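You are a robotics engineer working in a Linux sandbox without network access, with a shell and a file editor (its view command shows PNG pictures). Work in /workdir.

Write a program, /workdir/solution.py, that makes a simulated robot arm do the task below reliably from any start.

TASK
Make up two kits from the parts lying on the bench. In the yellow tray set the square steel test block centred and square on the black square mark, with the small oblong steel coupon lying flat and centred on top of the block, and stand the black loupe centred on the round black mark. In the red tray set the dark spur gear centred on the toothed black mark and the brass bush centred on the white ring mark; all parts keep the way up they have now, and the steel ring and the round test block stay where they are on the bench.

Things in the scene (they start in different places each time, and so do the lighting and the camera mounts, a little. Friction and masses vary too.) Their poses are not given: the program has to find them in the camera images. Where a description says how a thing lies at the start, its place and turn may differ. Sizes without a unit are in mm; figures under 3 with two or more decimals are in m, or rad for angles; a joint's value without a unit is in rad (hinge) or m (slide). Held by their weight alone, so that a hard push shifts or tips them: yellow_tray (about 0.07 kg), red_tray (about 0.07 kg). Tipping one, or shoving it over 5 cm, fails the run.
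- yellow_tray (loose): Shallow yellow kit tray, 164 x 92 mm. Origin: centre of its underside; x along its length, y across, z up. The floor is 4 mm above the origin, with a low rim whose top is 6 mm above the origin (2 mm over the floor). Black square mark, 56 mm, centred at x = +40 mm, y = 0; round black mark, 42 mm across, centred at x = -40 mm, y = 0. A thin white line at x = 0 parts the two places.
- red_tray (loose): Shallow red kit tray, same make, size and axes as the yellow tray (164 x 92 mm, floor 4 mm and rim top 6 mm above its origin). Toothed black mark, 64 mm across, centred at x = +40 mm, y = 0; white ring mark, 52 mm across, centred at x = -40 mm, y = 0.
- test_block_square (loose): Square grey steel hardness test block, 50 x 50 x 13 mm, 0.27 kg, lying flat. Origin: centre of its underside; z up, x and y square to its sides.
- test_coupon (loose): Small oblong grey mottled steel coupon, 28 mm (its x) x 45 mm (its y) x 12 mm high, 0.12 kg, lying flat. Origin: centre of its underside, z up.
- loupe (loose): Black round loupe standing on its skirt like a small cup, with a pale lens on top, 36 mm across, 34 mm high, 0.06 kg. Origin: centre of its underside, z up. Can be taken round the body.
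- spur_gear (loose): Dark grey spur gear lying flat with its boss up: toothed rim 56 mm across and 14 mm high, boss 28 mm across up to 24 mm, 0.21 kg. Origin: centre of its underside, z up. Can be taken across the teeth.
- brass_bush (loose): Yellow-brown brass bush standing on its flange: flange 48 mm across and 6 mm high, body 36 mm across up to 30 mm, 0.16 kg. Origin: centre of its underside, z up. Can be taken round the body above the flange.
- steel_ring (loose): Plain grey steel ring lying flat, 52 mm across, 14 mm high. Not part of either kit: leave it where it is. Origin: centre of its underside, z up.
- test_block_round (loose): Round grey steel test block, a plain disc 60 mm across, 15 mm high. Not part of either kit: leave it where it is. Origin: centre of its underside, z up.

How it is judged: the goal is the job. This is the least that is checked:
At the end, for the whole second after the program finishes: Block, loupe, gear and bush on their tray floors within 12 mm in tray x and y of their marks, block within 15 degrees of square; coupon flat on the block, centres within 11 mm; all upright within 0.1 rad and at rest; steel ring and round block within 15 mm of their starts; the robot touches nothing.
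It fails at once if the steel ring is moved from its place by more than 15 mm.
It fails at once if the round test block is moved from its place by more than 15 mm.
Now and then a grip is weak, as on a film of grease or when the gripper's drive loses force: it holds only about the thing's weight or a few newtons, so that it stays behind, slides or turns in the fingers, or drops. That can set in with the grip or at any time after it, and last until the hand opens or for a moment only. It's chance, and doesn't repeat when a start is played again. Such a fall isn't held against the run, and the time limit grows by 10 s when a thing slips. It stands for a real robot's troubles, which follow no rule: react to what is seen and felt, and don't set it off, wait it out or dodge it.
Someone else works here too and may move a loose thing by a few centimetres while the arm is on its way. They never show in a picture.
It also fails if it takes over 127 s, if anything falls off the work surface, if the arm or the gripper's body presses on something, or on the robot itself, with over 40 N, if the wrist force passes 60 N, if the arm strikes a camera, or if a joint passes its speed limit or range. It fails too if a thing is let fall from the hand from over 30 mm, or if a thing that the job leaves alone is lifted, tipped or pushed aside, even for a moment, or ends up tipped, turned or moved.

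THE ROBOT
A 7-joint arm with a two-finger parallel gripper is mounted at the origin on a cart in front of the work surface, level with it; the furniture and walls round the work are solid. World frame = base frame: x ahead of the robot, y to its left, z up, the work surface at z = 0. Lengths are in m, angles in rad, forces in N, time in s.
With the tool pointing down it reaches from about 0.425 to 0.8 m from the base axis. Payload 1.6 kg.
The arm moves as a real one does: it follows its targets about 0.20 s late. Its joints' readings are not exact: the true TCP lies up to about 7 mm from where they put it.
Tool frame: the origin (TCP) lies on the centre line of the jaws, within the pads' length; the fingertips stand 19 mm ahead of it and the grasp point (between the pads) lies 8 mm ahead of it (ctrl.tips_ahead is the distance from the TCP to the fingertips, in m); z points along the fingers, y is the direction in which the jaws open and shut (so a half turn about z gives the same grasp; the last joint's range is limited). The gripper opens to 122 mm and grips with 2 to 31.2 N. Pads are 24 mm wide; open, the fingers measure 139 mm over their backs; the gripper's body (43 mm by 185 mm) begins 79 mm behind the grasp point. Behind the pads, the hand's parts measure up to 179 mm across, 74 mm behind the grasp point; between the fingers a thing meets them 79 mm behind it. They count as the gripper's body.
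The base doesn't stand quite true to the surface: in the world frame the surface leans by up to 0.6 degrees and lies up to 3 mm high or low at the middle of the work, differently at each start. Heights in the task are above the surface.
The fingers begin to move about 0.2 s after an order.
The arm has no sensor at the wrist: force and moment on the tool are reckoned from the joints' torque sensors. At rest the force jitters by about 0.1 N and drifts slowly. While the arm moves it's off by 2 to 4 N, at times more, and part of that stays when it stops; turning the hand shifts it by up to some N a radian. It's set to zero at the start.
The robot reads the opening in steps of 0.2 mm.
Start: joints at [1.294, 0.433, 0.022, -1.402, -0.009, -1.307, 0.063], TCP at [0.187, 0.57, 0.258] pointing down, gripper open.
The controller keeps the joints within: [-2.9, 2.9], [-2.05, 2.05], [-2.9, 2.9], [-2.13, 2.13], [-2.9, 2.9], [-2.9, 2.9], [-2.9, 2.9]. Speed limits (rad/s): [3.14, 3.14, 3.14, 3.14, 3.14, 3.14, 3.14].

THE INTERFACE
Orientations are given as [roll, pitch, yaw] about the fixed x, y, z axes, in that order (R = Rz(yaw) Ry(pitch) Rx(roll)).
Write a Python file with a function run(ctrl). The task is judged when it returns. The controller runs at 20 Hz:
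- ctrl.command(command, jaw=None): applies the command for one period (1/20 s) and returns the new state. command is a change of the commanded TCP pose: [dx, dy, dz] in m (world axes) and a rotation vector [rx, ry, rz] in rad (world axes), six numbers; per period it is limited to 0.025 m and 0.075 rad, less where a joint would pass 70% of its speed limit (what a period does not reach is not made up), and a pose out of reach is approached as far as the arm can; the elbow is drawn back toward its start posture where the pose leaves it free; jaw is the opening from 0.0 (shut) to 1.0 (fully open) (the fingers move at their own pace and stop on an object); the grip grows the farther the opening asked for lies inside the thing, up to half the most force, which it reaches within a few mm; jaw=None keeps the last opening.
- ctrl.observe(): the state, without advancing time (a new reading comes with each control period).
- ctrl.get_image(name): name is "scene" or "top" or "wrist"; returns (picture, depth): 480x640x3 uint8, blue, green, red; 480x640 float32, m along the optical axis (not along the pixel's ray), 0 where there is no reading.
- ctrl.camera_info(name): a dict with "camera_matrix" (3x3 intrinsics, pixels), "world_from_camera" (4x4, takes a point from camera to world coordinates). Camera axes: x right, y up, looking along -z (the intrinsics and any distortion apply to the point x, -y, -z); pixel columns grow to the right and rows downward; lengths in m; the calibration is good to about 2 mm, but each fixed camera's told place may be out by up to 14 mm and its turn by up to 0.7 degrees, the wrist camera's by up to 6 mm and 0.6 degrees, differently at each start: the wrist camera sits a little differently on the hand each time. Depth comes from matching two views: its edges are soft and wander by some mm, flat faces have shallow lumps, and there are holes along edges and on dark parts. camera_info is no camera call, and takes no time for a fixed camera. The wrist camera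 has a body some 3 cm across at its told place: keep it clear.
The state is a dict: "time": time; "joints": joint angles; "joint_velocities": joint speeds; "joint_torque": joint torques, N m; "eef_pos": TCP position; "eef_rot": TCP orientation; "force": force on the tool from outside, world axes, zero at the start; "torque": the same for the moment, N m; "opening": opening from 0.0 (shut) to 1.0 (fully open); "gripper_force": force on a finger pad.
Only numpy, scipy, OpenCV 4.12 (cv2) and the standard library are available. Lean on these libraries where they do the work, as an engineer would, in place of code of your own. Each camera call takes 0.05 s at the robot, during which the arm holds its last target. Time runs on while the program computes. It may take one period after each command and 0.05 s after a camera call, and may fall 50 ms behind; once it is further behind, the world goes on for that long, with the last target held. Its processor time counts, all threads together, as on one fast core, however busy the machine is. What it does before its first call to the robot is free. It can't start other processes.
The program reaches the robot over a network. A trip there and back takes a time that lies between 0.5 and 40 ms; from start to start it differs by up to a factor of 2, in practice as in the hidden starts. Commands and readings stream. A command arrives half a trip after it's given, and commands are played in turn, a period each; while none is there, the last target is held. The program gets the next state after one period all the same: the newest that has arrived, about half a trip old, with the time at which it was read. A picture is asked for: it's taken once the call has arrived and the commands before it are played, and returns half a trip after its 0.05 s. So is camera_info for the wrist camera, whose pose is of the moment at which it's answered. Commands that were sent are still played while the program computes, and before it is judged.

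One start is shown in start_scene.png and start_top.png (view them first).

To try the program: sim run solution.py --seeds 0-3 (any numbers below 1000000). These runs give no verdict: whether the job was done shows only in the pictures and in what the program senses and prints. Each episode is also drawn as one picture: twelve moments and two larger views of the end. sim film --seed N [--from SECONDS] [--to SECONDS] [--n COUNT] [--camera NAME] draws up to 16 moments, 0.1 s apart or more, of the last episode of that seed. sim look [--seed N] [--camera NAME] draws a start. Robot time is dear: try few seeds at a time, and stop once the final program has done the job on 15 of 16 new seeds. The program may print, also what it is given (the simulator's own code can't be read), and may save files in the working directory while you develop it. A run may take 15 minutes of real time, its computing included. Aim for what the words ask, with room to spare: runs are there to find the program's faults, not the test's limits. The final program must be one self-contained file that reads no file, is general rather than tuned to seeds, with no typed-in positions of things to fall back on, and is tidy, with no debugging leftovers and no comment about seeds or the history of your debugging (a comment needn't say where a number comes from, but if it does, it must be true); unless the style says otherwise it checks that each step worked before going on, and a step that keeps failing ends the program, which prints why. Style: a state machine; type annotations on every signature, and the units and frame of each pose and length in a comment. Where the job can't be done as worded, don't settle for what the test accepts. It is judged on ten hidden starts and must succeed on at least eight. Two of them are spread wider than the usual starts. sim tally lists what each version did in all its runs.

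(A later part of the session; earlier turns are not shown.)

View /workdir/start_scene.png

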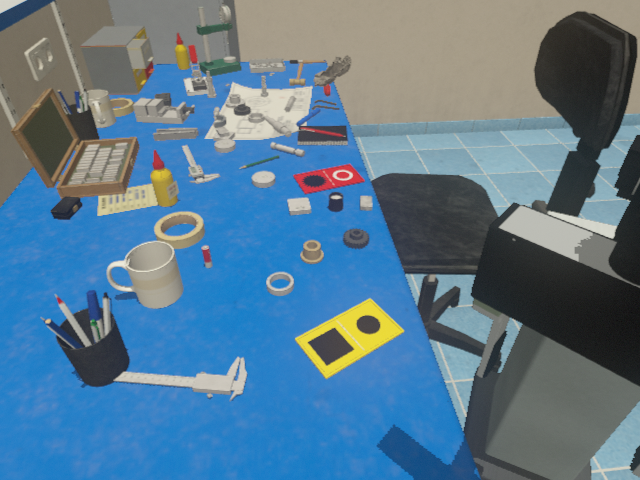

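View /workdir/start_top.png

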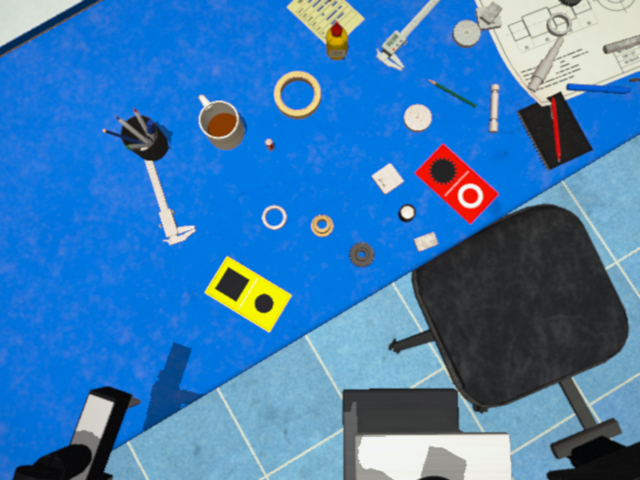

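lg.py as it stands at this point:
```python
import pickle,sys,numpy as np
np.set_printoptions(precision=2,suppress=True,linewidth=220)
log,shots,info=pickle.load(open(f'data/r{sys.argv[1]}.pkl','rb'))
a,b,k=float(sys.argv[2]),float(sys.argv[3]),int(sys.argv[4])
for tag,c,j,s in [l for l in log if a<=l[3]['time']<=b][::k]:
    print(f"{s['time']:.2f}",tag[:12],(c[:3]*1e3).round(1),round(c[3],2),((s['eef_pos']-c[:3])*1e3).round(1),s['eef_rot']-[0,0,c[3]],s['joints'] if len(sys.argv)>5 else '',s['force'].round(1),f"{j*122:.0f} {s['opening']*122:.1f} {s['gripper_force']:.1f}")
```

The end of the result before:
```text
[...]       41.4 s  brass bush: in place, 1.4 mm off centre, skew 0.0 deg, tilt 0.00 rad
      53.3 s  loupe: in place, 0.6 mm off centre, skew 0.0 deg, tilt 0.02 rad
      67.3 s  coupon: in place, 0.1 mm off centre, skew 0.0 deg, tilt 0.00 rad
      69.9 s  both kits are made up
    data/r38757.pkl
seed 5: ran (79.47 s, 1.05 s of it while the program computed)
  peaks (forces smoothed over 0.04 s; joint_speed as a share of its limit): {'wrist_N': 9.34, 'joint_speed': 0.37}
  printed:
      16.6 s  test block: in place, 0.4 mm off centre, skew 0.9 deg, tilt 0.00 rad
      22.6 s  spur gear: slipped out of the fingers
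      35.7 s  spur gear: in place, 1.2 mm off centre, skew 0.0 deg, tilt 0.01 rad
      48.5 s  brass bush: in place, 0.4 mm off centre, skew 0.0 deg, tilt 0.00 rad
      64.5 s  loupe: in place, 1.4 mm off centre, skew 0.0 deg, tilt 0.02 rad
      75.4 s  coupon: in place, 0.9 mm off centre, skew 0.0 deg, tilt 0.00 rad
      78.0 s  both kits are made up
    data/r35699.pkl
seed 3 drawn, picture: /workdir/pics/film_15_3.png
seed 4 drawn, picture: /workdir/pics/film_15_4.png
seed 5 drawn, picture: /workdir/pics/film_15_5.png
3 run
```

```bash
cd /workdir; python3 lg.py 35699 20.3 22.8 2; python3 lg.py 37013 13.5 16.8 2;  python3 rep.py 37013 42 92; python3 rep.py 37013 0 18
```

View /workdir/a.png

```text
20.32 grasp:spur g [573.7 300.6  23.4] 0.58 [-0.1  0.1  0.4] [-3.14  0.   -0.  ]  [ 1.5 -0.6  2.7] 74 74.0 0.0
20.43 grasp:spur g [573.7 300.6  23.4] 0.58 [-0.1  0.2 -0. ] [ 3.14 -0.   -0.  ]  [ 1.5 -1.   2.5] 46 74.0 0.0
20.52 grasp:spur g [573.7 300.6  23.4] 0.58 [-0.1  0.2 -0.2] [ 3.14 -0.   -0.  ]  [ 2.  -0.9  2.4] 46 74.0 0.0
20.62 grasp:spur g [573.7 300.6  23.4] 0.58 [-0.1  0.2 -0.3] [ 3.14 -0.   -0.  ]  [ 2.1 -1.2  2.5] 46 71.9 0.0
20.73 grasp:spur g [573.7 300.6  23.4] 0.58 [-0.1  0.2 -0.4] [ 3.14 -0.   -0.  ]  [ 2.  -1.3  2.8] 46 55.9 0.0
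20.82 grasp:spur g [573.7 300.6  23.4] 0.58 [-0.1  0.1 -0.4] [ 3.14 -0.   -0.  ]  [ 1.9 -1.2  3.2] 46 54.9 15.6
20.93 lift:spur ge [573.7 300.6  23.4] 0.58 [-0.1  0.1 -0.4] [ 3.14  0.   -0.  ]  [ 1.9 -1.3  3.5] 46 54.9 15.6
21.02 lift:spur ge [573.7 300.6  25.4] 0.58 [-0.1  0.2 -2.4] [ 3.14  0.   -0.  ]  [ 1.9 -1.3  3.9] 46 54.9 15.6
21.12 lift:spur ge [573.7 300.6  27.4] 0.58 [-0.1  0.2 -4.4] [ 3.14  0.   -0.  ]  [ 2.1 -1.3  3.9] 46 54.9 15.6
21.23 lift:spur ge [573.7 300.6  29.4] 0.58 [-0.7 -0.2 -6.4] [-3.14  0.   -0.  ]  [ 3.7 -0.8  3.4] 46 54.9 15.6
21.32 lift:spur ge [573.7 300.6  31.4] 0.58 [-1.7 -0.8 -8.5] [-3.14  0.01 -0.  ]  [ 3.9 -0.2  3.3] 46 54.8 15.6
21.43 lift:spur ge [573.7 300.6  33.4] 0.58 [ -3.1  -1.5 -10.1] [-3.14  0.01 -0.  ]  [2.8 0.2 1.3] 46 54.6 15.6
21.52 lift:spur ge [573.7 300.6  35.4] 0.58 [-3.3 -1.4 -9.6] [-3.14  0.01 -0.  ]  [ 3.2 -0.8 -0.8] 46 54.4 15.6
21.62 lift:spur ge [573.7 300.6  37.4] 0.58 [-3.2 -1.4 -8.2] [-3.14  0.01 -0.  ]  [ 2.8 -0.8  0.1] 46 54.2 15.6
21.73 lift:spur ge [573.7 300.6  41.4] 0.58 [-2.4 -0.8 -7.1] [-3.14  0.01 -0.  ]  [ 1.8 -0.6  0.9] 46 49.6 0.0
21.82 lift:spur ge [573.7 300.6  51.5] 0.58 [ -0.2  -0.1 -12.6] [ 3.14  0.   -0.  ]  [ 2.8 -0.5  0.2] 46 46.5 0.0
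21.93 lift:spur ge [573.7 300.6  62.9] 0.58 [ -0.7  -0.4 -16.7] [ 3.14  0.   -0.  ]  [ 1.9 -0.3  0.6] 46 46.1 0.0
22.02 lift:spur ge [573.7 300.6  70.4] 0.58 [ -0.    0.  -14.2] [ 3.14 -0.   -0.  ]  [ 2.3 -1.6  1.4] 46 45.9 0.0
22.12 lift:spur ge [573.7 300.6  71.4] 0.58 [ 0.4  0.3 -6.6] [ 3.14 -0.   -0.  ]  [1.5 0.4 1. ] 46 45.9 0.0
22.23 lift:spur ge [573.7 300.6  71.4] 0.58 [ 0.3  0.3 -2.5] [ 3.14 -0.   -0.  ]  [2.5 0.4 0.4] 46 45.9 0.0
22.32 lift:spur ge [573.7 300.6  71.4] 0.58 [-0.1  0.1 -1.4] [-3.14 -0.   -0.  ]  [2.7 0.2 1.2] 46 45.9 0.0
22.43 lift:spur ge [573.7 300.6  71.4] 0.58 [-0.3  0.1 -1.1] [-3.14  0.   -0.  ]  [ 2.9 -0.2  1.7] 46 45.9 0.0
22.52 lift:spur ge [573.7 300.6  71.4] 0.58 [-0.3  0.1 -0.9] [-3.14  0.   -0.  ]  [ 2.4 -0.2  1.5] 46 45.9 0.0
22.62 search:spur  [573.7 300.6  71.4] 0.58 [-0.2  0.1 -0.8] [-3.14  0.   -0.  ]  [ 2.2 -0.1  1.4] 122 45.9 0.0
22.73 search:spur  [573.7 300.6  77.6] 0.58 [-0.3  0.1 -6.6] [-3.14  0.   -0.  ]  [ 2.5 -0.   1. ] 122 45.9 0.0
13.51 lower:test b [688.4 -12.7  28.3] -0.48 [-0.6  1.5 -2.7] [3.14 0.   0.  ]  [ 0.1 -1.5 -3.4] 40 50.0 15.6
13.61 lower:test b [688.4 -12.7  28.3] -0.48 [-0.4  2.4 -2.4] [3.14 0.   0.  ]  [ 0.2 -1.8 -4.8] 40 50.0 15.6
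13.71 lower:test b [688.4 -12.7  28.3] -0.48 [ 0.2  3.2 -1. ] [3.14 0.   0.  ]  [ 0.  -1.9 -3.9] 40 50.0 15.6
13.81 lower:test b [688.4 -12.7  28.3] -0.48 [0.3 3.7 0. ] [3.14 0.   0.01]  [-1.  -2.  -3.2] 40 50.0 15.6
13.91 lower:test b [688.4 -12.7  28.3] -0.48 [0.3 4.  0.6] [3.14 0.   0.01]  [-0.9 -1.9 -3.8] 40 50.0 15.6
14.01 lower:test b [688.4 -12.7  28.3] -0.48 [0.3 4.1 1. ] [3.14 0.   0.01]  [-0.4 -1.7 -3.6] 40 50.0 15.6
14.11 lower:test b [688.4 -12.7  28.3] -0.48 [0.3 4.  1.2] [3.14 0.   0.01]  [-0.7 -1.3 -3.8] 40 50.0 15.6
14.29 release:test [688.4 -12.7  28.3] -0.48 [0.3 3.1 1.3] [3.14 0.   0.  ]  [-0.3 -1.2 -4.2] 40 50.0 15.6
14.39 release:test [688.4 -12.7  27.1] -0.48 [0.2 2.4 2.4] [3.14 0.   0.  ]  [-0.1 -2.  -3.9] 40 50.0 15.6
14.49 release:test [688.4 -12.7  25.9] -0.48 [0.2 2.  3.3] [3.14 0.   0.  ]  [-0.6 -1.3 -4.1] 40 50.0 15.6
14.59 release:test [688.4 -12.7  24.7] -0.48 [0.5 2.  4.2] [-3.14 -0.    0.  ]  [-1.5 -1.2 -3.7] 40 50.0 15.6
14.69 release:test [688.4 -12.7  23.5] -0.48 [0.7 1.9 4.9] [-3.14 -0.    0.  ]  [-1.7 -0.8 -4.3] 40 50.0 15.6
14.79 release:test [688.4 -12.7  22.3] -0.48 [0.9 1.9 5.8] [-3.14 -0.    0.  ]  [-1.7 -1.6 -4.2] 40 50.0 15.6
14.89 release:test [688.4 -12.7  21.1] -0.48 [1.2 2.  6.6] [-3.14 -0.    0.  ]  [-1.5 -1.4 -3.8] 40 50.0 15.6
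14.99 release:test [688.4 -12.7  19.9] -0.48 [1.4 2.  7.4] [-3.14 -0.01  0.  ]  [-1.7 -1.6 -3.9] 40 50.0 15.6
15.09 release:test [688.4 -12.7  18.7] -0.48 [1.6 2.  8.1] [-3.14 -0.01  0.  ]  [-1.9 -2.3 -3.8] 40 50.0 15.6
15.19 release:test [688.4 -12.7  17.5] -0.48 [1.6 2.  7.5] [-3.14 -0.01  0.  ]  [-0.2 -2.   1.9] 40 50.0 15.6
15.29 release:test [688.4 -12.7  16.3] -0.48 [1.6 2.  8.6] [-3.14 -0.    0.  ]  [-0.6 -1.7  4.6] 40 50.0 15.6
15.39 release:test [688.4 -12.7  25.3] -0.48 [ 1.6  2.  -0.4] [-3.14 -0.    0.  ]  [-0.8 -1.8  7.4] 56 50.0 15.6
15.49 release:test [688.4 -12.7  25.3] -0.48 [ 1.6  2.  -0.4] [-3.14 -0.    0.  ]  [-0.5 -2.   6.4] 56 50.0 15.6
15.59 release:test [688.4 -12.7  25.3] -0.48 [-0.   1.4 -2.6] [ 3.14  0.   -0.  ]  [-0.6 -2.3  2.6] 56 54.4 3.0
15.69 release:test [688.4 -12.7  25.3] -0.48 [ 0.2 -0.3 -1.6] [ 3.14  0.   -0.  ]  [ 1.2 -1.4  0.2] 56 55.7 0.0
15.79 release:test [688.4 -12.7  25.3] -0.48 [-0.1 -0.4 -1.6] [ 3.14  0.   -0.  ]  [ 1.3 -2.   0.4] 56 55.9 0.1
15.89 release:test [688.4 -12.7  26.3] -0.48 [-0.8  0.1 -3.3] [ 3.14  0.   -0.  ]  [-0.2 -2.4 -0.4] 56 55.9 0.0
15.99 release:test [688.4 -12.7  28.3] -0.48 [-0.4  0.4 -4.7] [3.14 0.   0.  ]  [ 0.6 -2.5  0.5] 56 55.9 0.0
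16.09 release:test [688.4 -12.7  30.3] -0.48 [-1.2  0.8 -5.6] [3.14 0.01 0.  ]  [-0.4 -2.4 -1.7] 56 55.9 0.0
16.19 release:test [688.4 -12.7  32.3] -0.48 [-1.1  1.2 -4.8] [3.14 0.   0.  ]  [-0.5 -2.3 -0.2] 56 55.9 0.0
16.29 release:test [688.4 -12.7  34.9] -0.48 [-1.4  1.5 -4.9] [3.14 0.   0.  ]  [-0.6 -1.9 -0.4] 62 55.9 0.0
16.39 release:test [688.4 -12.7  46.9] -0.48 [ -1.8   2.  -13.9] [3.14 0.   0.  ]  [-0.3 -2.1 -0.9] 62 55.9 0.0
16.49 release:test [688.4 -12.7  65.3] -0.48 [ -1.5   2.5 -24.2] [3.14 0.   0.  ]  [-0.7 -2.1 -2.2] 62 60.3 0.0
16.59 release:test [688.4 -12.7  81.4] -0.48 [ -0.4   2.9 -25.8] [3.14 0.   0.  ]  [-0.8 -1.1 -2.2] 62 61.7 0.0
16.69 inspect:test [688.4 -12.7  87.8] -0.48 [  0.8   3.3 -16. ] [-3.14 -0.    0.  ]  [-0.4 -2.4 -1.1] 122 61.9 0.0
16.79 inspect:test [682.2 -14.8  90.2] -0.48 [ 7.2  5.6 -7.3] [-3.14 -0.    0.01]  [-0.5 -1.7 -1.1] 122 61.9 0.0
[  83.    -5.1 -129.1]
42.8 inspect:brass bush [410.2 364.9 106.2] tips 89.6 max 34 tray [445.  384.8] y50.3 b0.0 t0.000
      ['bush [420.3 355. ] y35.5 b3.8 t0.007'] ['gear', 'bush']
45.1 search:loupe [550.6  -6.  177.2] tips 160.5 max 13 tray [671.9 -47.3] y62.1 b0.0 t0.000
      [] ['upon']
47.7 search:loupe [656.2 -48.9 177.4] tips 159.5 max 18 tray [670.8 -49.8] y62.5 b0.0 t0.000
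      [] ['lock', 'upon']
49.8 search:loupe [650.2 101.4 178.6] tips 160.6 max 18 tray [670.4 -48.4] y61.9 b0.0 t0.000
      [] ['upon', 'lock']
51.1 search:loupe [499.2 158.2 177.4] tips 160.2 max 34 tray [671.9 -48.9] y62.6 b0.0 t0.000
      [] ['upon', 'bush']
52.4 search:loupe [591.1 232.1 177.5] tips 159.5 max 14 tray [672.1 -49.4] y62.6 b0.0 t0.000
      ['oupe [423.1 233.3] y53.1 b-1.7 t0.033'] ['gear', 'oupe']
53.7 approach:loupe [424.2 234.7  87.7] tips 71.6 max 35 tray None
      ['oupe [422.  234.5] y45.0 b-0.4 t0.016'] ['bush', 'oupe']
54.6 approach:loupe [423.3 236.3  62.2] tips 46.6 max 36 tray None
      ['oupe [422.5 234.9] y132.0 b-0.3 t0.004'] ['bush', 'oupe']
58.0 lift:loupe [422.9 236.4  67.9] tips 51.8 max 83 tray None
     held [421.2 237.1] y31.0 b46.9 t0.008
61.2 lower:loupe [653.5 -81.7  68.8] tips 51.7 max 82 tray [669.9 -50.1] y62.1 b0.0 t0.000
     held [651.4 -80.1] y2.5 b46.5 t0.030
64.0 lower:loupe [653.1 -85.8  32.6] tips 15.1 max 45 tray [670.1 -50.2] y62.4 b0.0 t0.000
     held [652. -84.] y0.0 b10.1 t0.023
67.4 inspect:loupe [631.2 -45.4 110. ] tips 92.6 max 39 tray [671.1 -48.9] y62.5 b0.0 t0.000
      ['oupe [653.8 -85.1] y26.6 b3.6 t0.003'] ['lock', 'upon', 'oupe', 'bush']
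68.9 approach:test block [690.9  -9.9  89.8] tips 72.3 max 39 tray [671.2 -48.3] y62.2 b0.0 t0.000
      ['lock [690.4  -9.2] y63.4 b4.1 t0.002'] ['lock', 'oupe']
69.9 approach:test block [690.8  -6.7  46.6] tips 28.8 max 39 tray [670.9 -49.3] y62.3 b0.0 t0.000
      ['lock [689.9 -10.7] y153.4 b4.0 t0.002'] ['lock', 'oupe']
74.1 lift:test block [689.5 -12.3  69.6] tips 51.5 max 62 tray [669.1 -52.8] y61.8 b0.0 t0.000
     held [690.5 -12.5] y152.7 b48.7 t0.003
74.6 lower:test block [689.7 -11.7  70.5] tips 52.4 max 56 tray [669.  -52.8] y61.8 b0.0 t0.000
     held [689.5 -12. ] y153.4 b42.3 t0.011
76.6 lower:test block [687.7 -18.8  36.5] tips 18.7 max 39 tray [669.6 -53.2] y61.5 b0.0 t0.000
     held [688.3 -19.2] y151.4 b8.6 t0.013
79.9 inspect:test block [634.5 -36.  107.5] tips 90.2 max 39 tray [669.7 -54. ] y61.7 b0.0 t0.000
      ['lock [688.4 -16.7] y61.7 b4.0 t0.002'] ['lock', 'upon', 'oupe']
81.2 approach:coupon [570.9  -5.8  87.8] tips 71.0 max 39 tray [670.4 -52.4] y61.2 b0.0 t0.000
      ['upon [570.   -5.8] y7.1 b0.0 t0.002'] ['upon', 'oupe']
82.2 approach:coupon [570.1  -5.   41.3] tips 24.9 max 39 tray [670.1 -52.4] y61.4 b0.0 t0.000
      ['upon [569.6  -5.3] y6.0 b0.0 t0.003'] ['upon']
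85.1 lift:coupon [569.5  -4.5  66.6] tips 49.7 max 60 tray [670.3 -51.8] y61.3 b0.0 t0.000
     held [570.8  -4.2] y8.1 b47.3 t0.003
86.8 lower:coupon [688.3 -15.3  68.2] tips 50.5 max 61 tray [669.3 -52.5] y62.0 b0.0 t0.000
     held [689.3 -15.4] y150.3 b47.9 t0.007
87.8 lower:coupon [687.2 -13.9  41.9] tips 24.3 max 39 tray [669.1 -53.5] y62.1 b0.0 t0.000
     held [687.9 -14.7] y153.4 b21.8 t0.012
90.9 inspect:coupon [634.1 -35.4 107.3] tips 89.9 max 40 tray [669.9 -53. ] y61.7 b0.0 t0.000
      ['upon [688.6 -13.3] y153.4 b16.9 t0.004'] ['upon', 'lock', 'oupe']
[  83.    -5.1 -129.1]
3.9 search:test block [549.6  -5.9 178.2] tips 161.9 max 13 tray [671.7 -47.4] y61.9 b0.0 t0.000
      ['lock [654.4 139.1] y118.1 b-0.1 t0.004'] ['upon', 'lock', 'bush']
5.3 approach:test block [654.4 137.9  86.5] tips 68.5 max 15 tray [671.2 -50. ] y62.7 b0.0 t0.000
      ['lock [655.5 139.4] y28.1 b0.0 t0.003'] ['lock', 'gear']
6.2 approach:test block [655.7 139.4  43.2] tips 25.5 max 23 tray [671.2 -50.1] y62.2 b0.0 t0.000
      ['lock [655.5 139.4] y29.7 b0.0 t0.004'] ['gear', 'lock']
9.2 lift:test block [655.2 139.5  68. ] tips 49.7 max 61 tray [671.1 -50.2] y62.5 b0.0 t0.000
     held [655.4 139.5] y30.5 b46.9 t0.003
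11.2 lower:test block [688.  -26.8  69.2] tips 52.1 max 63 tray [669.9 -48.1] y62.6 b0.0 t0.000
     held [687.5 -27.5] y153.4 b49.3 t0.012
14.2 lower:test block [688.7  -9.2  29.6] tips 11.8 max 23 tray [671.1 -49. ] y62.3 b0.0 t0.000
     held [688.3 -10.9] y153.4 b9.0 t0.014
17.7 inspect:test block [636.1 -30.7 108.9] tips 91.4 max 18 tray [671.4 -48.8] y62.6 b0.0 t0.000
      ['lock [689.9  -9.5] y62.5 b4.0 t0.003'] ['lock', 'upon']
```

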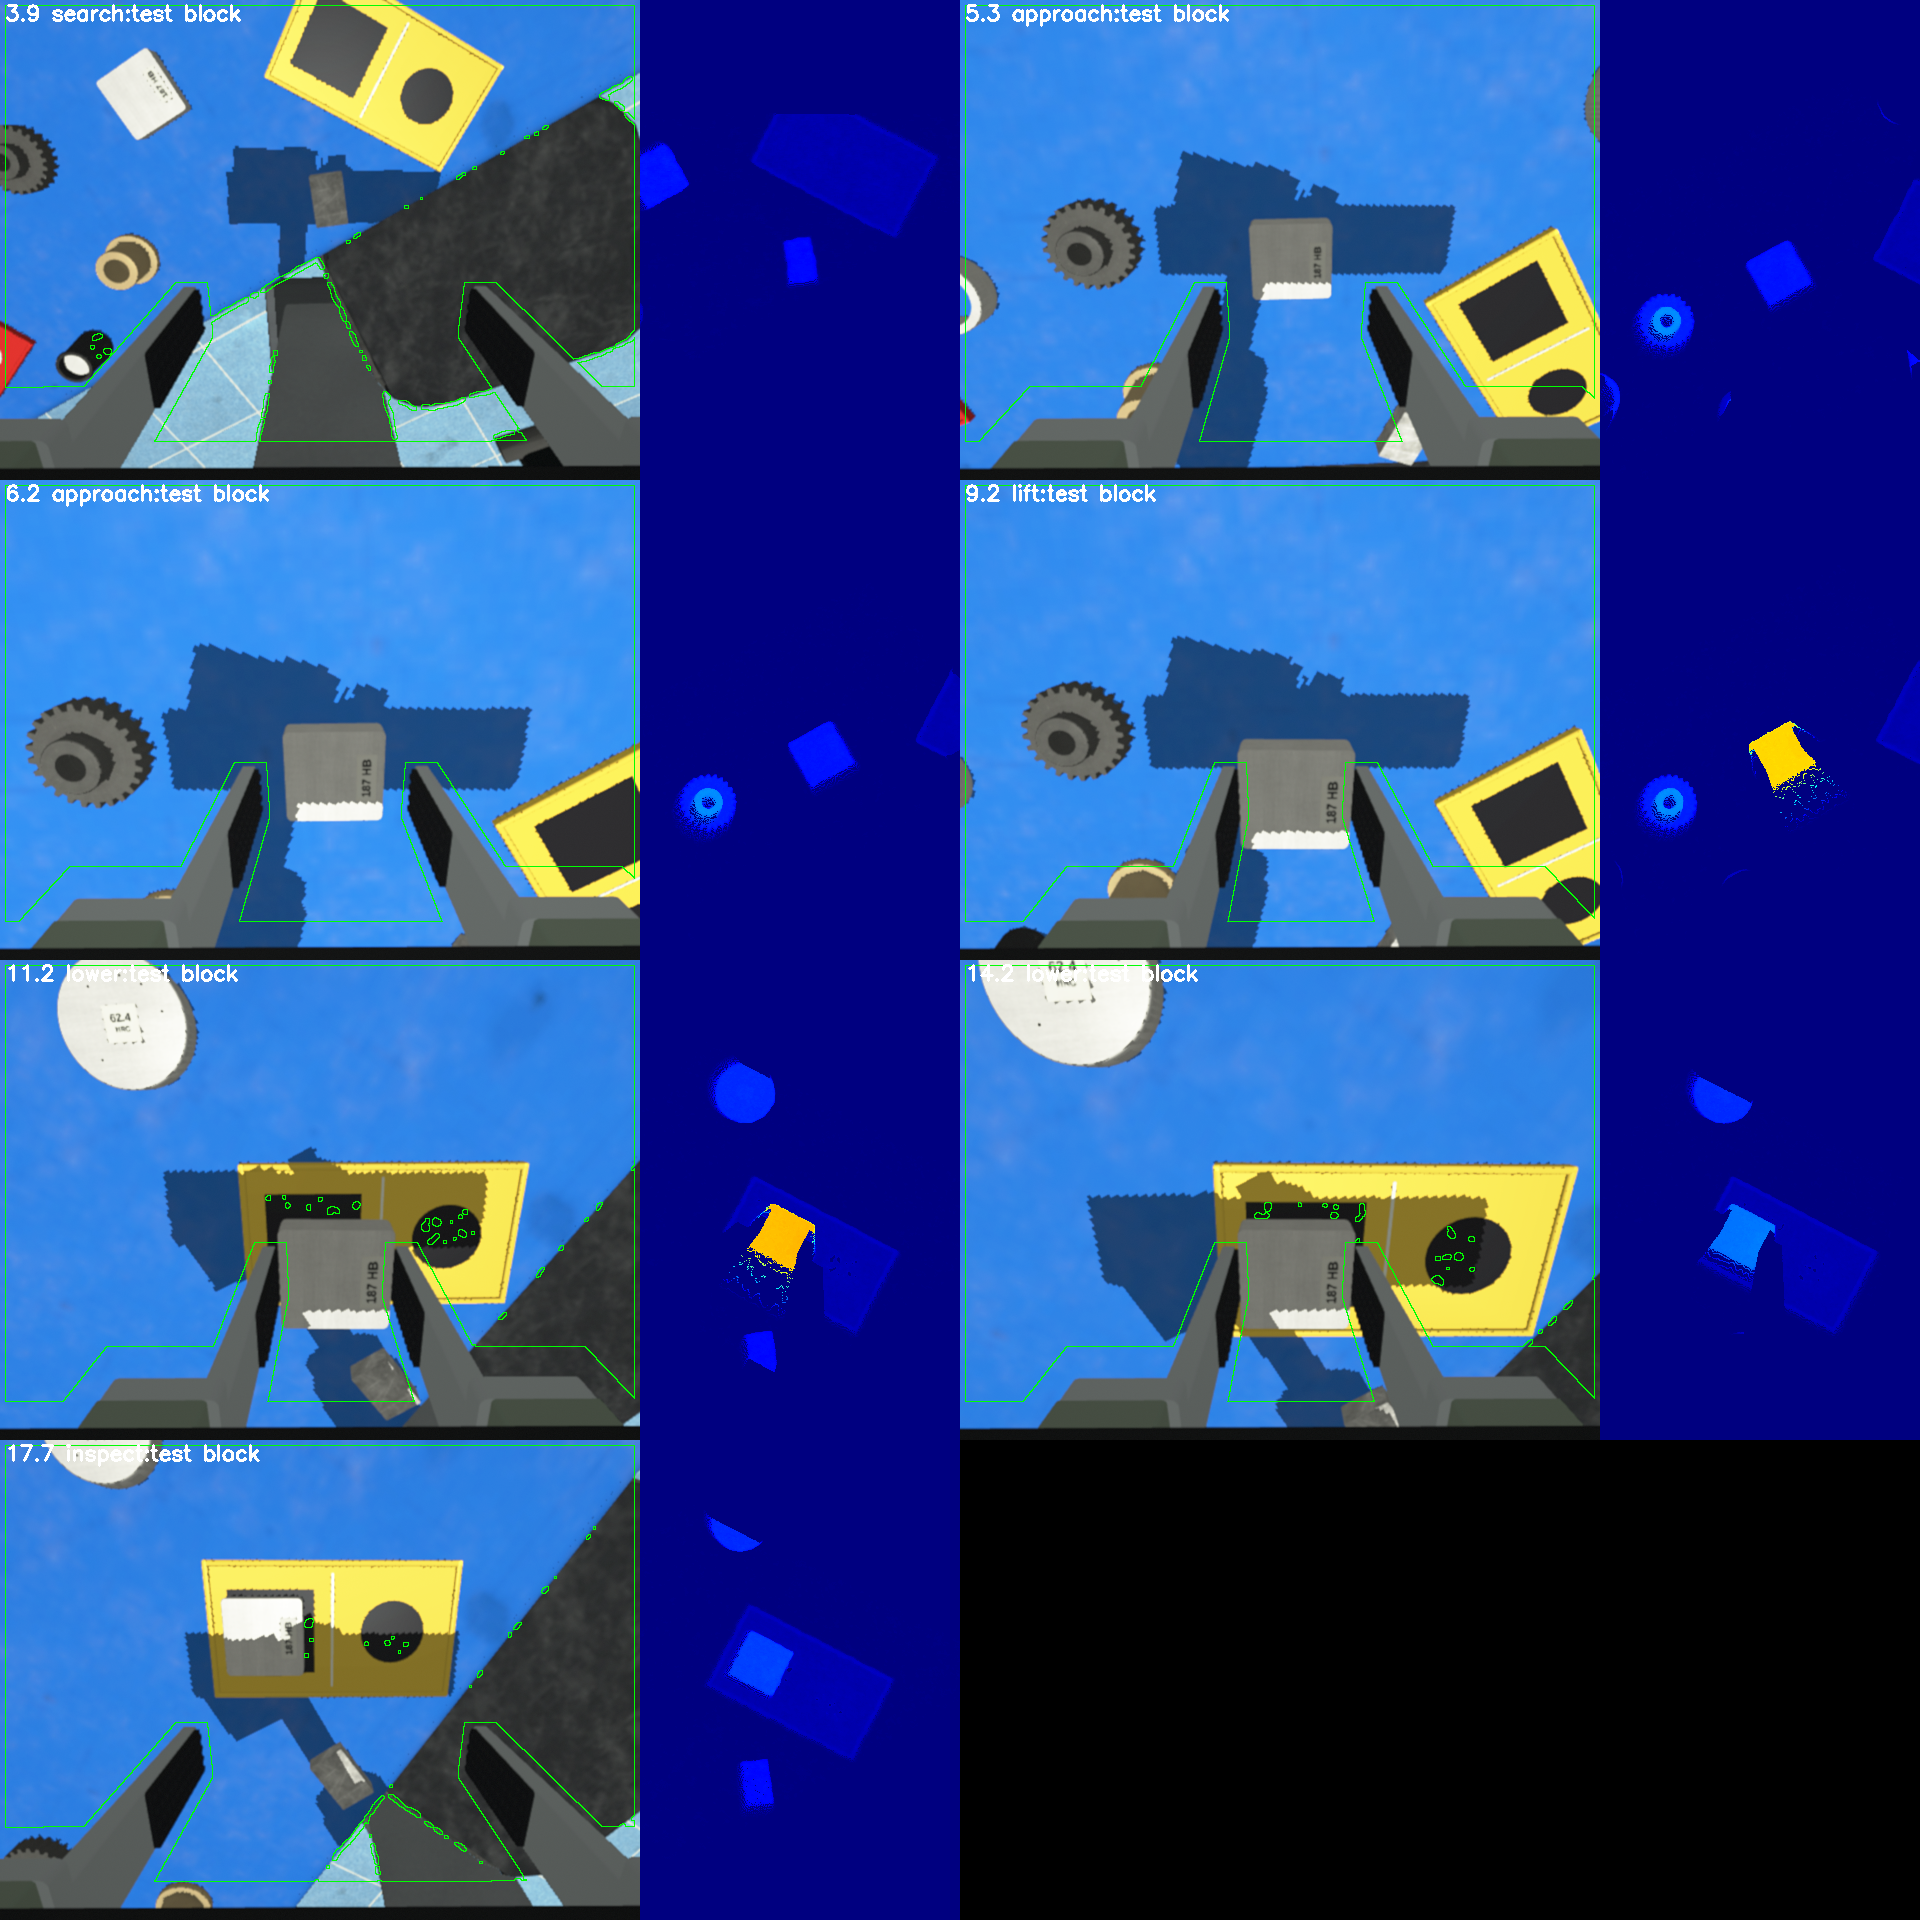

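```bash
cd /workdir; python3 lg.py 37013 4.9 13.6 2; python3 rep.py 37013 67 68 a; python3 - <<'E'
import pickle,numpy as np
for n in(37013,38757,35699):
    log,_,_=pickle.load(open(f'data/r{n}.pkl','rb'));T={}
    for a,b in zip(log,log[1:]): T[b[0].split(':')[0]]=T.get(b[0].split(':')[0],0)+b[3]['time']-a[3]['time']
    print({k:round(v,1) for k,v in T.items()})
E
```

```text
4.94 approach:tes [654.5 139.1  86.3] 0.49 [-7.4 -4.5  5.1] [-3.14 -0.   -0.03]  [-1.  -0.7 -0.7] 68 68.0 0.0
5.04 approach:tes [654.5 139.1  86.3] 0.49 [-3.3 -0.3  1.6] [-3.14 -0.   -0.01]  [ 0.6 -1.3 -0.6] 68 68.0 0.0
5.14 approach:tes [654.5 139.1  86.3] 0.49 [-1.  -0.9  0.7] [ 3.14 -0.   -0.  ]  [ 0.4 -1.1 -0.1] 68 68.0 0.0
5.33 approach:tes [654.5 139.1  86.3] 0.49 [ 0.1 -1.1  0.1] [ 3.14 -0.    0.  ]  [-0.1 -0.3 -0.5] 68 68.0 0.0
5.42 approach:tes [654.5 139.1  83.4] 0.49 [ 0.1 -0.8  2.8] [ 3.14 -0.    0.  ]  [-0.2 -0.7 -0.5] 68 68.0 0.0
5.53 approach:tes [654.7 139.1  75.4] 0.49 [ 0.4 -0.2  9.3] [ 3.14 -0.    0.  ]  [ 0.5 -0.6 -0.4] 68 68.0 0.0
5.62 approach:tes [655.  139.1  64.6] 0.49 [ 2.4  0.6 16.2] [ 3.14 -0.01 -0.  ]  [ 0.4 -1.2  0.2] 68 68.0 0.0
5.72 approach:tes [655.3 139.2  53.8] 0.49 [ 2.   0.7 18.4] [ 3.14 -0.01 -0.  ]  [ 0.8 -1.4  1.3] 68 68.0 0.0
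5.83 approach:tes [655.5 139.2  45.9] 0.49 [ 0.9  0.5 15.5] [ 3.14 -0.   -0.  ]  [ 0.7 -0.7 -0.1] 68 68.0 0.0
5.92 approach:tes [655.6 139.2  43. ] 0.49 [0.2 0.3 9.1] [-3.14 -0.   -0.  ]  [-0.7 -0.5 -0.6] 68 68.0 0.0
6.03 approach:tes [655.6 139.2  43. ] 0.49 [-0.1  0.2  3.4] [-3.14  0.    0.  ]  [-0.3  0.4 -0. ] 68 68.0 0.0
6.12 approach:tes [655.6 139.2  43. ] 0.49 [0.1 0.2 1.2] [ 3.14 -0.    0.  ]  [-0.1  0.4  0.5] 68 68.0 0.0
6.30 grasp:test b [655.6 139.2  43. ] 0.49 [0.1 0.2 0.1] [ 3.14 -0.    0.  ]  [ 0.5 -0.6  1.4] 68 68.0 0.0
6.40 grasp:test b [655.6 139.2  41.5] 0.5 [0.1 0.2 1.3] [ 3.14 -0.    0.  ]  [ 0.3 -0.3  1.2] 68 68.0 0.0
6.50 grasp:test b [655.6 139.3  37.6] 0.5 [0.1 0.2 4.3] [ 3.14 -0.   -0.  ]  [ 0.2 -0.2  1.5] 68 68.0 0.0
6.60 grasp:test b [655.6 139.3  32.1] 0.5 [0.1 0.1 7. ] [ 3.14 -0.   -0.01]  [ 0.5 -0.2  1.6] 68 68.0 0.0
6.70 grasp:test b [655.6 139.4  26.7] 0.51 [-0.   0.1  8.1] [ 3.14 -0.   -0.01]  [ 0.1 -0.9  0.8] 68 68.0 0.0
6.80 grasp:test b [655.6 139.4  22.7] 0.51 [-0.2  0.1  7. ] [-3.14  0.   -0.01]  [-0.7 -1.  -0.2] 68 68.0 0.0
6.90 grasp:test b [655.6 139.4  21.3] 0.51 [-0.3  0.1  4. ] [-3.14  0.   -0.  ]  [-0.2 -0.5  0.2] 68 68.0 0.0
7.00 grasp:test b [655.6 139.4  21.3] 0.51 [-0.3  0.1  1.3] [-3.14  0.   -0.  ]  [-0.6 -1.4  1.1] 68 68.0 0.0
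7.10 grasp:test b [655.6 139.4  21.3] 0.51 [-0.2  0.1  0.2] [-3.14  0.    0.  ]  [-0.4 -2.2  0.7] 68 68.0 0.0
7.20 grasp:test b [655.6 139.4  21.3] 0.51 [-0.1  0.1 -0.1] [ 3.14 -0.    0.  ]  [ 0.1 -1.8  0.8] 40 68.0 0.0
7.30 grasp:test b [655.6 139.4  21.3] 0.51 [-0.1  0.2 -0.3] [ 3.14 -0.    0.  ]  [-0.1 -1.9  0.5] 40 68.0 0.0
7.40 grasp:test b [655.6 139.4  21.3] 0.51 [-0.1  0.2 -0.4] [ 3.14 -0.    0.  ]  [-0.2 -1.8  0.4] 40 60.1 0.0
7.50 grasp:test b [655.6 139.4  21.3] 0.51 [ 0.   0.  -0.4] [ 3.14 -0.    0.  ]  [ 0.2 -1.8  0.1] 40 50.0 15.6
7.60 grasp:test b [655.6 139.4  21.3] 0.51 [ 0.   0.  -0.4] [3.14 0.   0.  ]  [ 0.1 -1.9  0.6] 40 50.0 15.6
7.70 lift:test bl [655.6 139.4  22.3] 0.51 [ 0.   0.  -1.4] [3.14 0.   0.  ]  [ 0.2 -1.9  0.8] 40 50.0 15.6
7.80 lift:test bl [655.6 139.4  24.3] 0.51 [ 0.   0.  -3.4] [3.14 0.   0.  ]  [ 0.2 -1.9  0.9] 40 50.0 15.6
7.90 lift:test bl [655.6 139.4  26.3] 0.51 [ 0.   0.  -5.4] [3.14 0.   0.  ]  [ 0.9 -1.8  0.5] 40 50.0 15.6
8.00 lift:test bl [655.6 139.4  28.3] 0.51 [-0.8 -0.1 -7.4] [-3.14  0.    0.  ]  [ 0.6 -0.9 -0. ] 40 50.0 15.6
8.10 lift:test bl [655.6 139.4  30.3] 0.51 [-1.7 -0.3 -9.4] [-3.14  0.01  0.  ]  [ 1.3 -1.2 -0.1] 40 50.0 15.6
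8.20 lift:test bl [655.6 139.4  32.3] 0.51 [ -4.1  -0.4 -11. ] [-3.14  0.01  0.  ]  [ 0.2 -1.9 -4.5] 40 50.0 15.6
8.30 lift:test bl [655.6 139.4  34.3] 0.51 [ -4.   -0.1 -10.5] [-3.14  0.01  0.  ]  [ 0.5 -1.3 -4. ] 40 50.0 15.6
8.40 lift:test bl [655.6 139.4  36.3] 0.51 [-4.  -0.5 -8.8] [-3.14  0.01  0.  ]  [ 0.3 -2.2 -4.4] 40 50.0 15.6
8.50 lift:test bl [655.6 139.4  40.1] 0.51 [-2.9 -0.4 -9. ] [-3.14  0.01  0.  ]  [-0.7 -0.8 -5.3] 40 50.0 15.6
8.60 lift:test bl [655.6 139.4  49.9] 0.51 [ -1.9  -0.2 -14. ] [-3.14  0.    0.  ]  [ 0.5 -0.3 -5.4] 40 50.0 15.6
8.70 lift:test bl [655.6 139.4  61. ] 0.51 [ -1.4  -0.1 -17.7] [-3.14  0.    0.  ]  [-0.  -0.6 -4.3] 40 50.0 15.6
8.80 lift:test bl [655.6 139.4  68.3] 0.51 [ -0.5   0.1 -14.9] [-3.14  0.    0.  ]  [-0.2 -0.9 -4. ] 40 50.0 15.6
8.90 lift:test bl [655.6 139.4  69.2] 0.51 [ 0.3  0.2 -7. ] [ 3.14 -0.    0.  ]  [-0.5 -0.5 -3.9] 40 50.0 15.6
9.00 lift:test bl [655.6 139.4  69.2] 0.51 [ 0.3  0.2 -2.6] [ 3.14 -0.    0.  ]  [ 0.9 -1.  -4.2] 40 50.0 15.6
9.10 lift:test bl [655.6 139.4  69.2] 0.51 [-0.2  0.2 -1.5] [-3.14 -0.    0.  ]  [ 0.2 -0.5 -4.4] 40 50.0 15.6
9.28 carry:test b [655.7 138.7  69.2] 0.51 [-0.5  0.8 -1.1] [-3.14  0.    0.01]  [-0.2 -0.8 -4.2] 40 50.0 15.6
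9.38 carry:test b [656.8 132.9  69.3] 0.48 [-1.4  6.4 -0.9] [-3.14  0.    0.04]  [-0.6 -0.6 -4.7] 40 50.0 15.6
9.48 carry:test b [658.8 121.9  69.3] 0.41 [-3.1 17.  -0.7] [-3.14 -0.    0.08]  [-0.2 -0.8 -3.9] 40 50.0 15.6
9.58 carry:test b [661.6 106.2  69.3] 0.32 [-5.3 30.2  0.1] [-3.14 -0.    0.14]  [-1.8  2.2 -4. ] 40 50.0 15.6
9.68 carry:test b [665.1  87.   69.4] 0.2 [-5.8 36.   1.9] [-3.14 -0.    0.18]  [-0.4  0.2 -3.8] 40 50.0 15.6
9.78 carry:test b [668.9  65.6  69.5] 0.08 [-5.6 39.4  4.8] [-3.14 -0.01  0.21]  [ 0.2  0.  -4.7] 40 50.0 15.6
9.88 carry:test b [672.9  43.4  69.5] -0.05 [-5.3 42.6  7.7] [-3.14 -0.01  0.22]  [ 0.1 -0.5 -2.4] 40 50.0 15.6
9.98 carry:test b [676.8  22.   69.6] -0.18 [-5.  43.   8.2] [-3.14 -0.01  0.23]  [ 0.6 -0.5 -3.2] 40 50.0 15.6
10.08 carry:test b [680.3   2.8  69.7] -0.29 [-4.6 40.4  8.3] [-3.14 -0.01  0.22]  [-0.1 -1.  -3.8] 40 50.0 15.6
10.18 carry:test b [683.1 -12.9  69.7] -0.39 [-3.6 35.3  8.3] [-3.14 -0.01  0.19]  [-0.1 -1.1 -3.8] 40 50.0 15.6
10.28 carry:test b [685.1 -23.9  69.7] -0.45 [-2.3 26.7  8.3] [-3.13 -0.01  0.15]  [-0.4 -1.4 -3. ] 40 50.0 15.6
10.38 carry:test b [686.1 -29.7  69.8] -0.49 [-1.1 13.7  8.4] [-3.14 -0.01  0.09]  [ 0.  -2.3 -5. ] 40 50.0 15.6
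10.48 carry:test b [686.3 -30.4  69.8] -0.49 [0.2 4.6 8.6] [-3.14 -0.01  0.04]  [-0.5 -2.1 -3.4] 40 50.0 15.6
10.58 carry:test b [686.3 -30.4  69.8] -0.49 [1.  1.5 7.6] [-3.13 -0.01  0.01]  [-0.2 -0.  -3.4] 40 50.0 15.6
10.68 carry:test b [686.3 -30.4  69.8] -0.49 [ 0.3 -1.5  5.1] [-3.14 -0.01  0.  ]  [-0.2 -2.  -4.3] 40 50.0 15.6
10.78 carry:test b [686.3 -30.4  69.8] -0.49 [ 0.4 -1.5  3. ] [-3.14 -0.   -0.  ]  [-0.3 -2.1 -3.1] 40 50.0 15.6
10.88 carry:test b [686.3 -30.4  69.8] -0.49 [0.6 0.3 1.6] [-3.14 -0.    0.  ]  [-0.6 -2.  -2.4] 40 50.0 15.6
10.98 carry:test b [686.3 -30.4  69.8] -0.49 [1.3 1.6 1.1] [-3.14 -0.    0.  ]  [-0.4 -1.8 -3.1] 40 50.0 15.6
11.08 carry:test b [686.3 -30.4  69.8] -0.49 [1.8 2.7 0.5] [-3.14 -0.    0.  ]  [-0.1 -2.1 -3.4] 40 50.0 15.6
11.26 lower:test b [686.3 -30.4  69.8] -0.49 [ 1.   4.  -1.5] [3.14 0.   0.01]  [-0.8 -2.  -4.1] 40 50.0 15.6
11.36 lower:test b [686.3 -30.3  69.5] -0.49 [ 0.4  3.9 -2.2] [3.14 0.   0.01]  [-0.5 -1.5 -3.8] 40 50.0 15.6
11.46 lower:test b [686.4 -29.5  67.7] -0.49 [-0.3  0.9 -1.3] [3.14 0.   0.  ]  [-0.6 -1.4 -4.1] 40 50.0 15.6
11.56 lower:test b [686.6 -28.   64.2] -0.49 [-0.6 -2.1  1. ] [ 3.14  0.   -0.  ]  [-0.5 -1.5 -3.7] 40 50.0 15.6
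11.66 lower:test b [686.8 -26.   59.4] -0.49 [-0.7 -4.8  4.5] [ 3.14  0.   -0.  ]  [-0.7 -1.4 -3.2] 40 50.0 15.6
11.76 lower:test b [687.1 -23.5  53.7] -0.48 [-0.5 -7.2  8.6] [-3.14 -0.   -0.01]  [-0.7 -2.  -3.3] 40 50.0 15.6
11.86 lower:test b [687.4 -20.9  47.5] -0.48 [ 0.  -9.1 12.8] [-3.14 -0.   -0.01]  [-0.9 -1.6 -3.1] 40 50.0 15.6
11.96 lower:test b [687.7 -18.3  41.5] -0.48 [ 0.4 -9.7 13.7] [-3.14 -0.01 -0.01]  [ 0.5 -2.  -2.5] 40 50.0 15.6
12.06 lower:test b [688.  -16.   36.1] -0.48 [-0.2 -7.8 11.6] [-3.14 -0.   -0.01]  [-0.5 -2.9 -3.1] 40 50.0 15.6
12.16 lower:test b [688.2 -14.2  31.9] -0.48 [-0.3 -5.2  9.2] [-3.14 -0.   -0.  ]  [ 0.1 -2.1 -3.6] 40 50.0 15.6
12.26 lower:test b [688.4 -13.1  29.3] -0.48 [-0.3 -2.3  6.3] [-3.14 -0.   -0.  ]  [ 0.  -3.1 -2.4] 40 50.0 15.6
12.36 lower:test b [688.4 -12.7  28.3] -0.48 [-0.3  1.   3.3] [-3.14  0.    0.  ]  [-1.1 -2.6 -2.9] 40 50.0 15.6
12.46 lower:test b [688.4 -12.7  28.3] -0.48 [-0.2  4.4  1. ] [-3.14  0.    0.01]  [-0.7 -2.4 -3.9] 40 50.0 15.6
12.56 lower:test b [688.4 -12.7  28.3] -0.48 [0.  7.1 0.1] [-3.14  0.    0.01]  [-0.4 -0.6 -3.8] 40 50.0 15.6
12.66 lower:test b [688.4 -12.7  28.3] -0.48 [ 0.   5.1 -0.2] [-3.14 -0.    0.01]  [-0.8 -2.2 -3.9] 40 50.0 15.6
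12.76 lower:test b [688.4 -12.7  28.3] -0.48 [-0.1  2.1 -0.7] [3.14 0.   0.  ]  [-0.8 -1.6 -3.4] 40 50.0 15.6
12.86 lower:test b [688.4 -12.7  28.3] -0.48 [-0.3 -0.  -1.1] [3.14 0.   0.  ]  [-0.9 -0.5 -3.1] 40 50.0 15.6
12.96 lower:test b [688.4 -12.7  28.3] -0.48 [-0.4 -1.4 -1.5] [ 3.14  0.   -0.  ]  [-0.1 -1.1 -4.1] 40 50.0 15.6
13.06 lower:test b [687.9 -14.6  26.6] -0.48 [-0.  -0.3 -0.2] [ 3.14  0.   -0.  ]  [-0.4 -0.6 -4.1] 40 50.0 15.6
13.16 lower:test b [688.4 -12.7  28.3] -0.48 [-0.5 -2.2 -2.2] [ 3.14  0.   -0.  ]  [-0.6 -0.9 -4. ] 40 50.0 15.6
13.26 lower:test b [688.4 -12.7  28.3] -0.48 [-0.5 -1.6 -2.3] [ 3.14  0.   -0.  ]  [-0.8 -1.9 -4. ] 40 50.0 15.6
13.36 lower:test b [688.4 -12.7  28.3] -0.48 [-0.7 -0.2 -2.5] [ 3.14  0.   -0.  ]  [-0.1 -1.4 -4.8] 40 50.0 15.6
13.46 lower:test b [688.4 -12.7  28.3] -0.48 [-0.6  1.  -2.6] [3.14 0.   0.  ]  [-0.5 -1.9 -3.7] 40 50.0 15.6
13.56 lower:test b [688.4 -12.7  28.3] -0.48 [-0.5  1.9 -2.7] [3.14 0.   0.  ]  [ 0.1 -1.3 -3.8] 40 50.0 15.6
[  83.    -5.1 -129.1]
67.4 inspect:loupe [631.2 -45.4 110. ] tips 92.6 max 39 tray [671.1 -48.9] y62.5 b0.0 t0.000
      ['lock [690.   -9.5] y152.7 b4.0 t0.004', 'upon [569.8  -5.6] y8.1 b-0.1 t0.004', 'oupe [653.8 -85.1] y26.6 b3.6 t0.003', 'bush [653.8 -85.1] y26.6 b7.5 t0.005'] ['lock', 'upon', 'oupe', 'bush']
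{'search': 12.9, 'approach': 14.4, 'grasp': 12.1, 'lift': 8.4, 'carry': 11.2, 'lower': 11.7, 'release': 14.3, 'inspect': 8.1}
{'search': 2.8, 'approach': 14.3, 'grasp': 8.3, 'lift': 7.1, 'carry': 10.8, 'lower': 6.7, 'release': 12.0, 'inspect': 7.2}
{'search': 9.8, 'approach': 14.1, 'grasp': 9.8, 'lift': 8.9, 'carry': 9.4, 'lower': 6.3, 'release': 11.8, 'inspect': 7.2}
```

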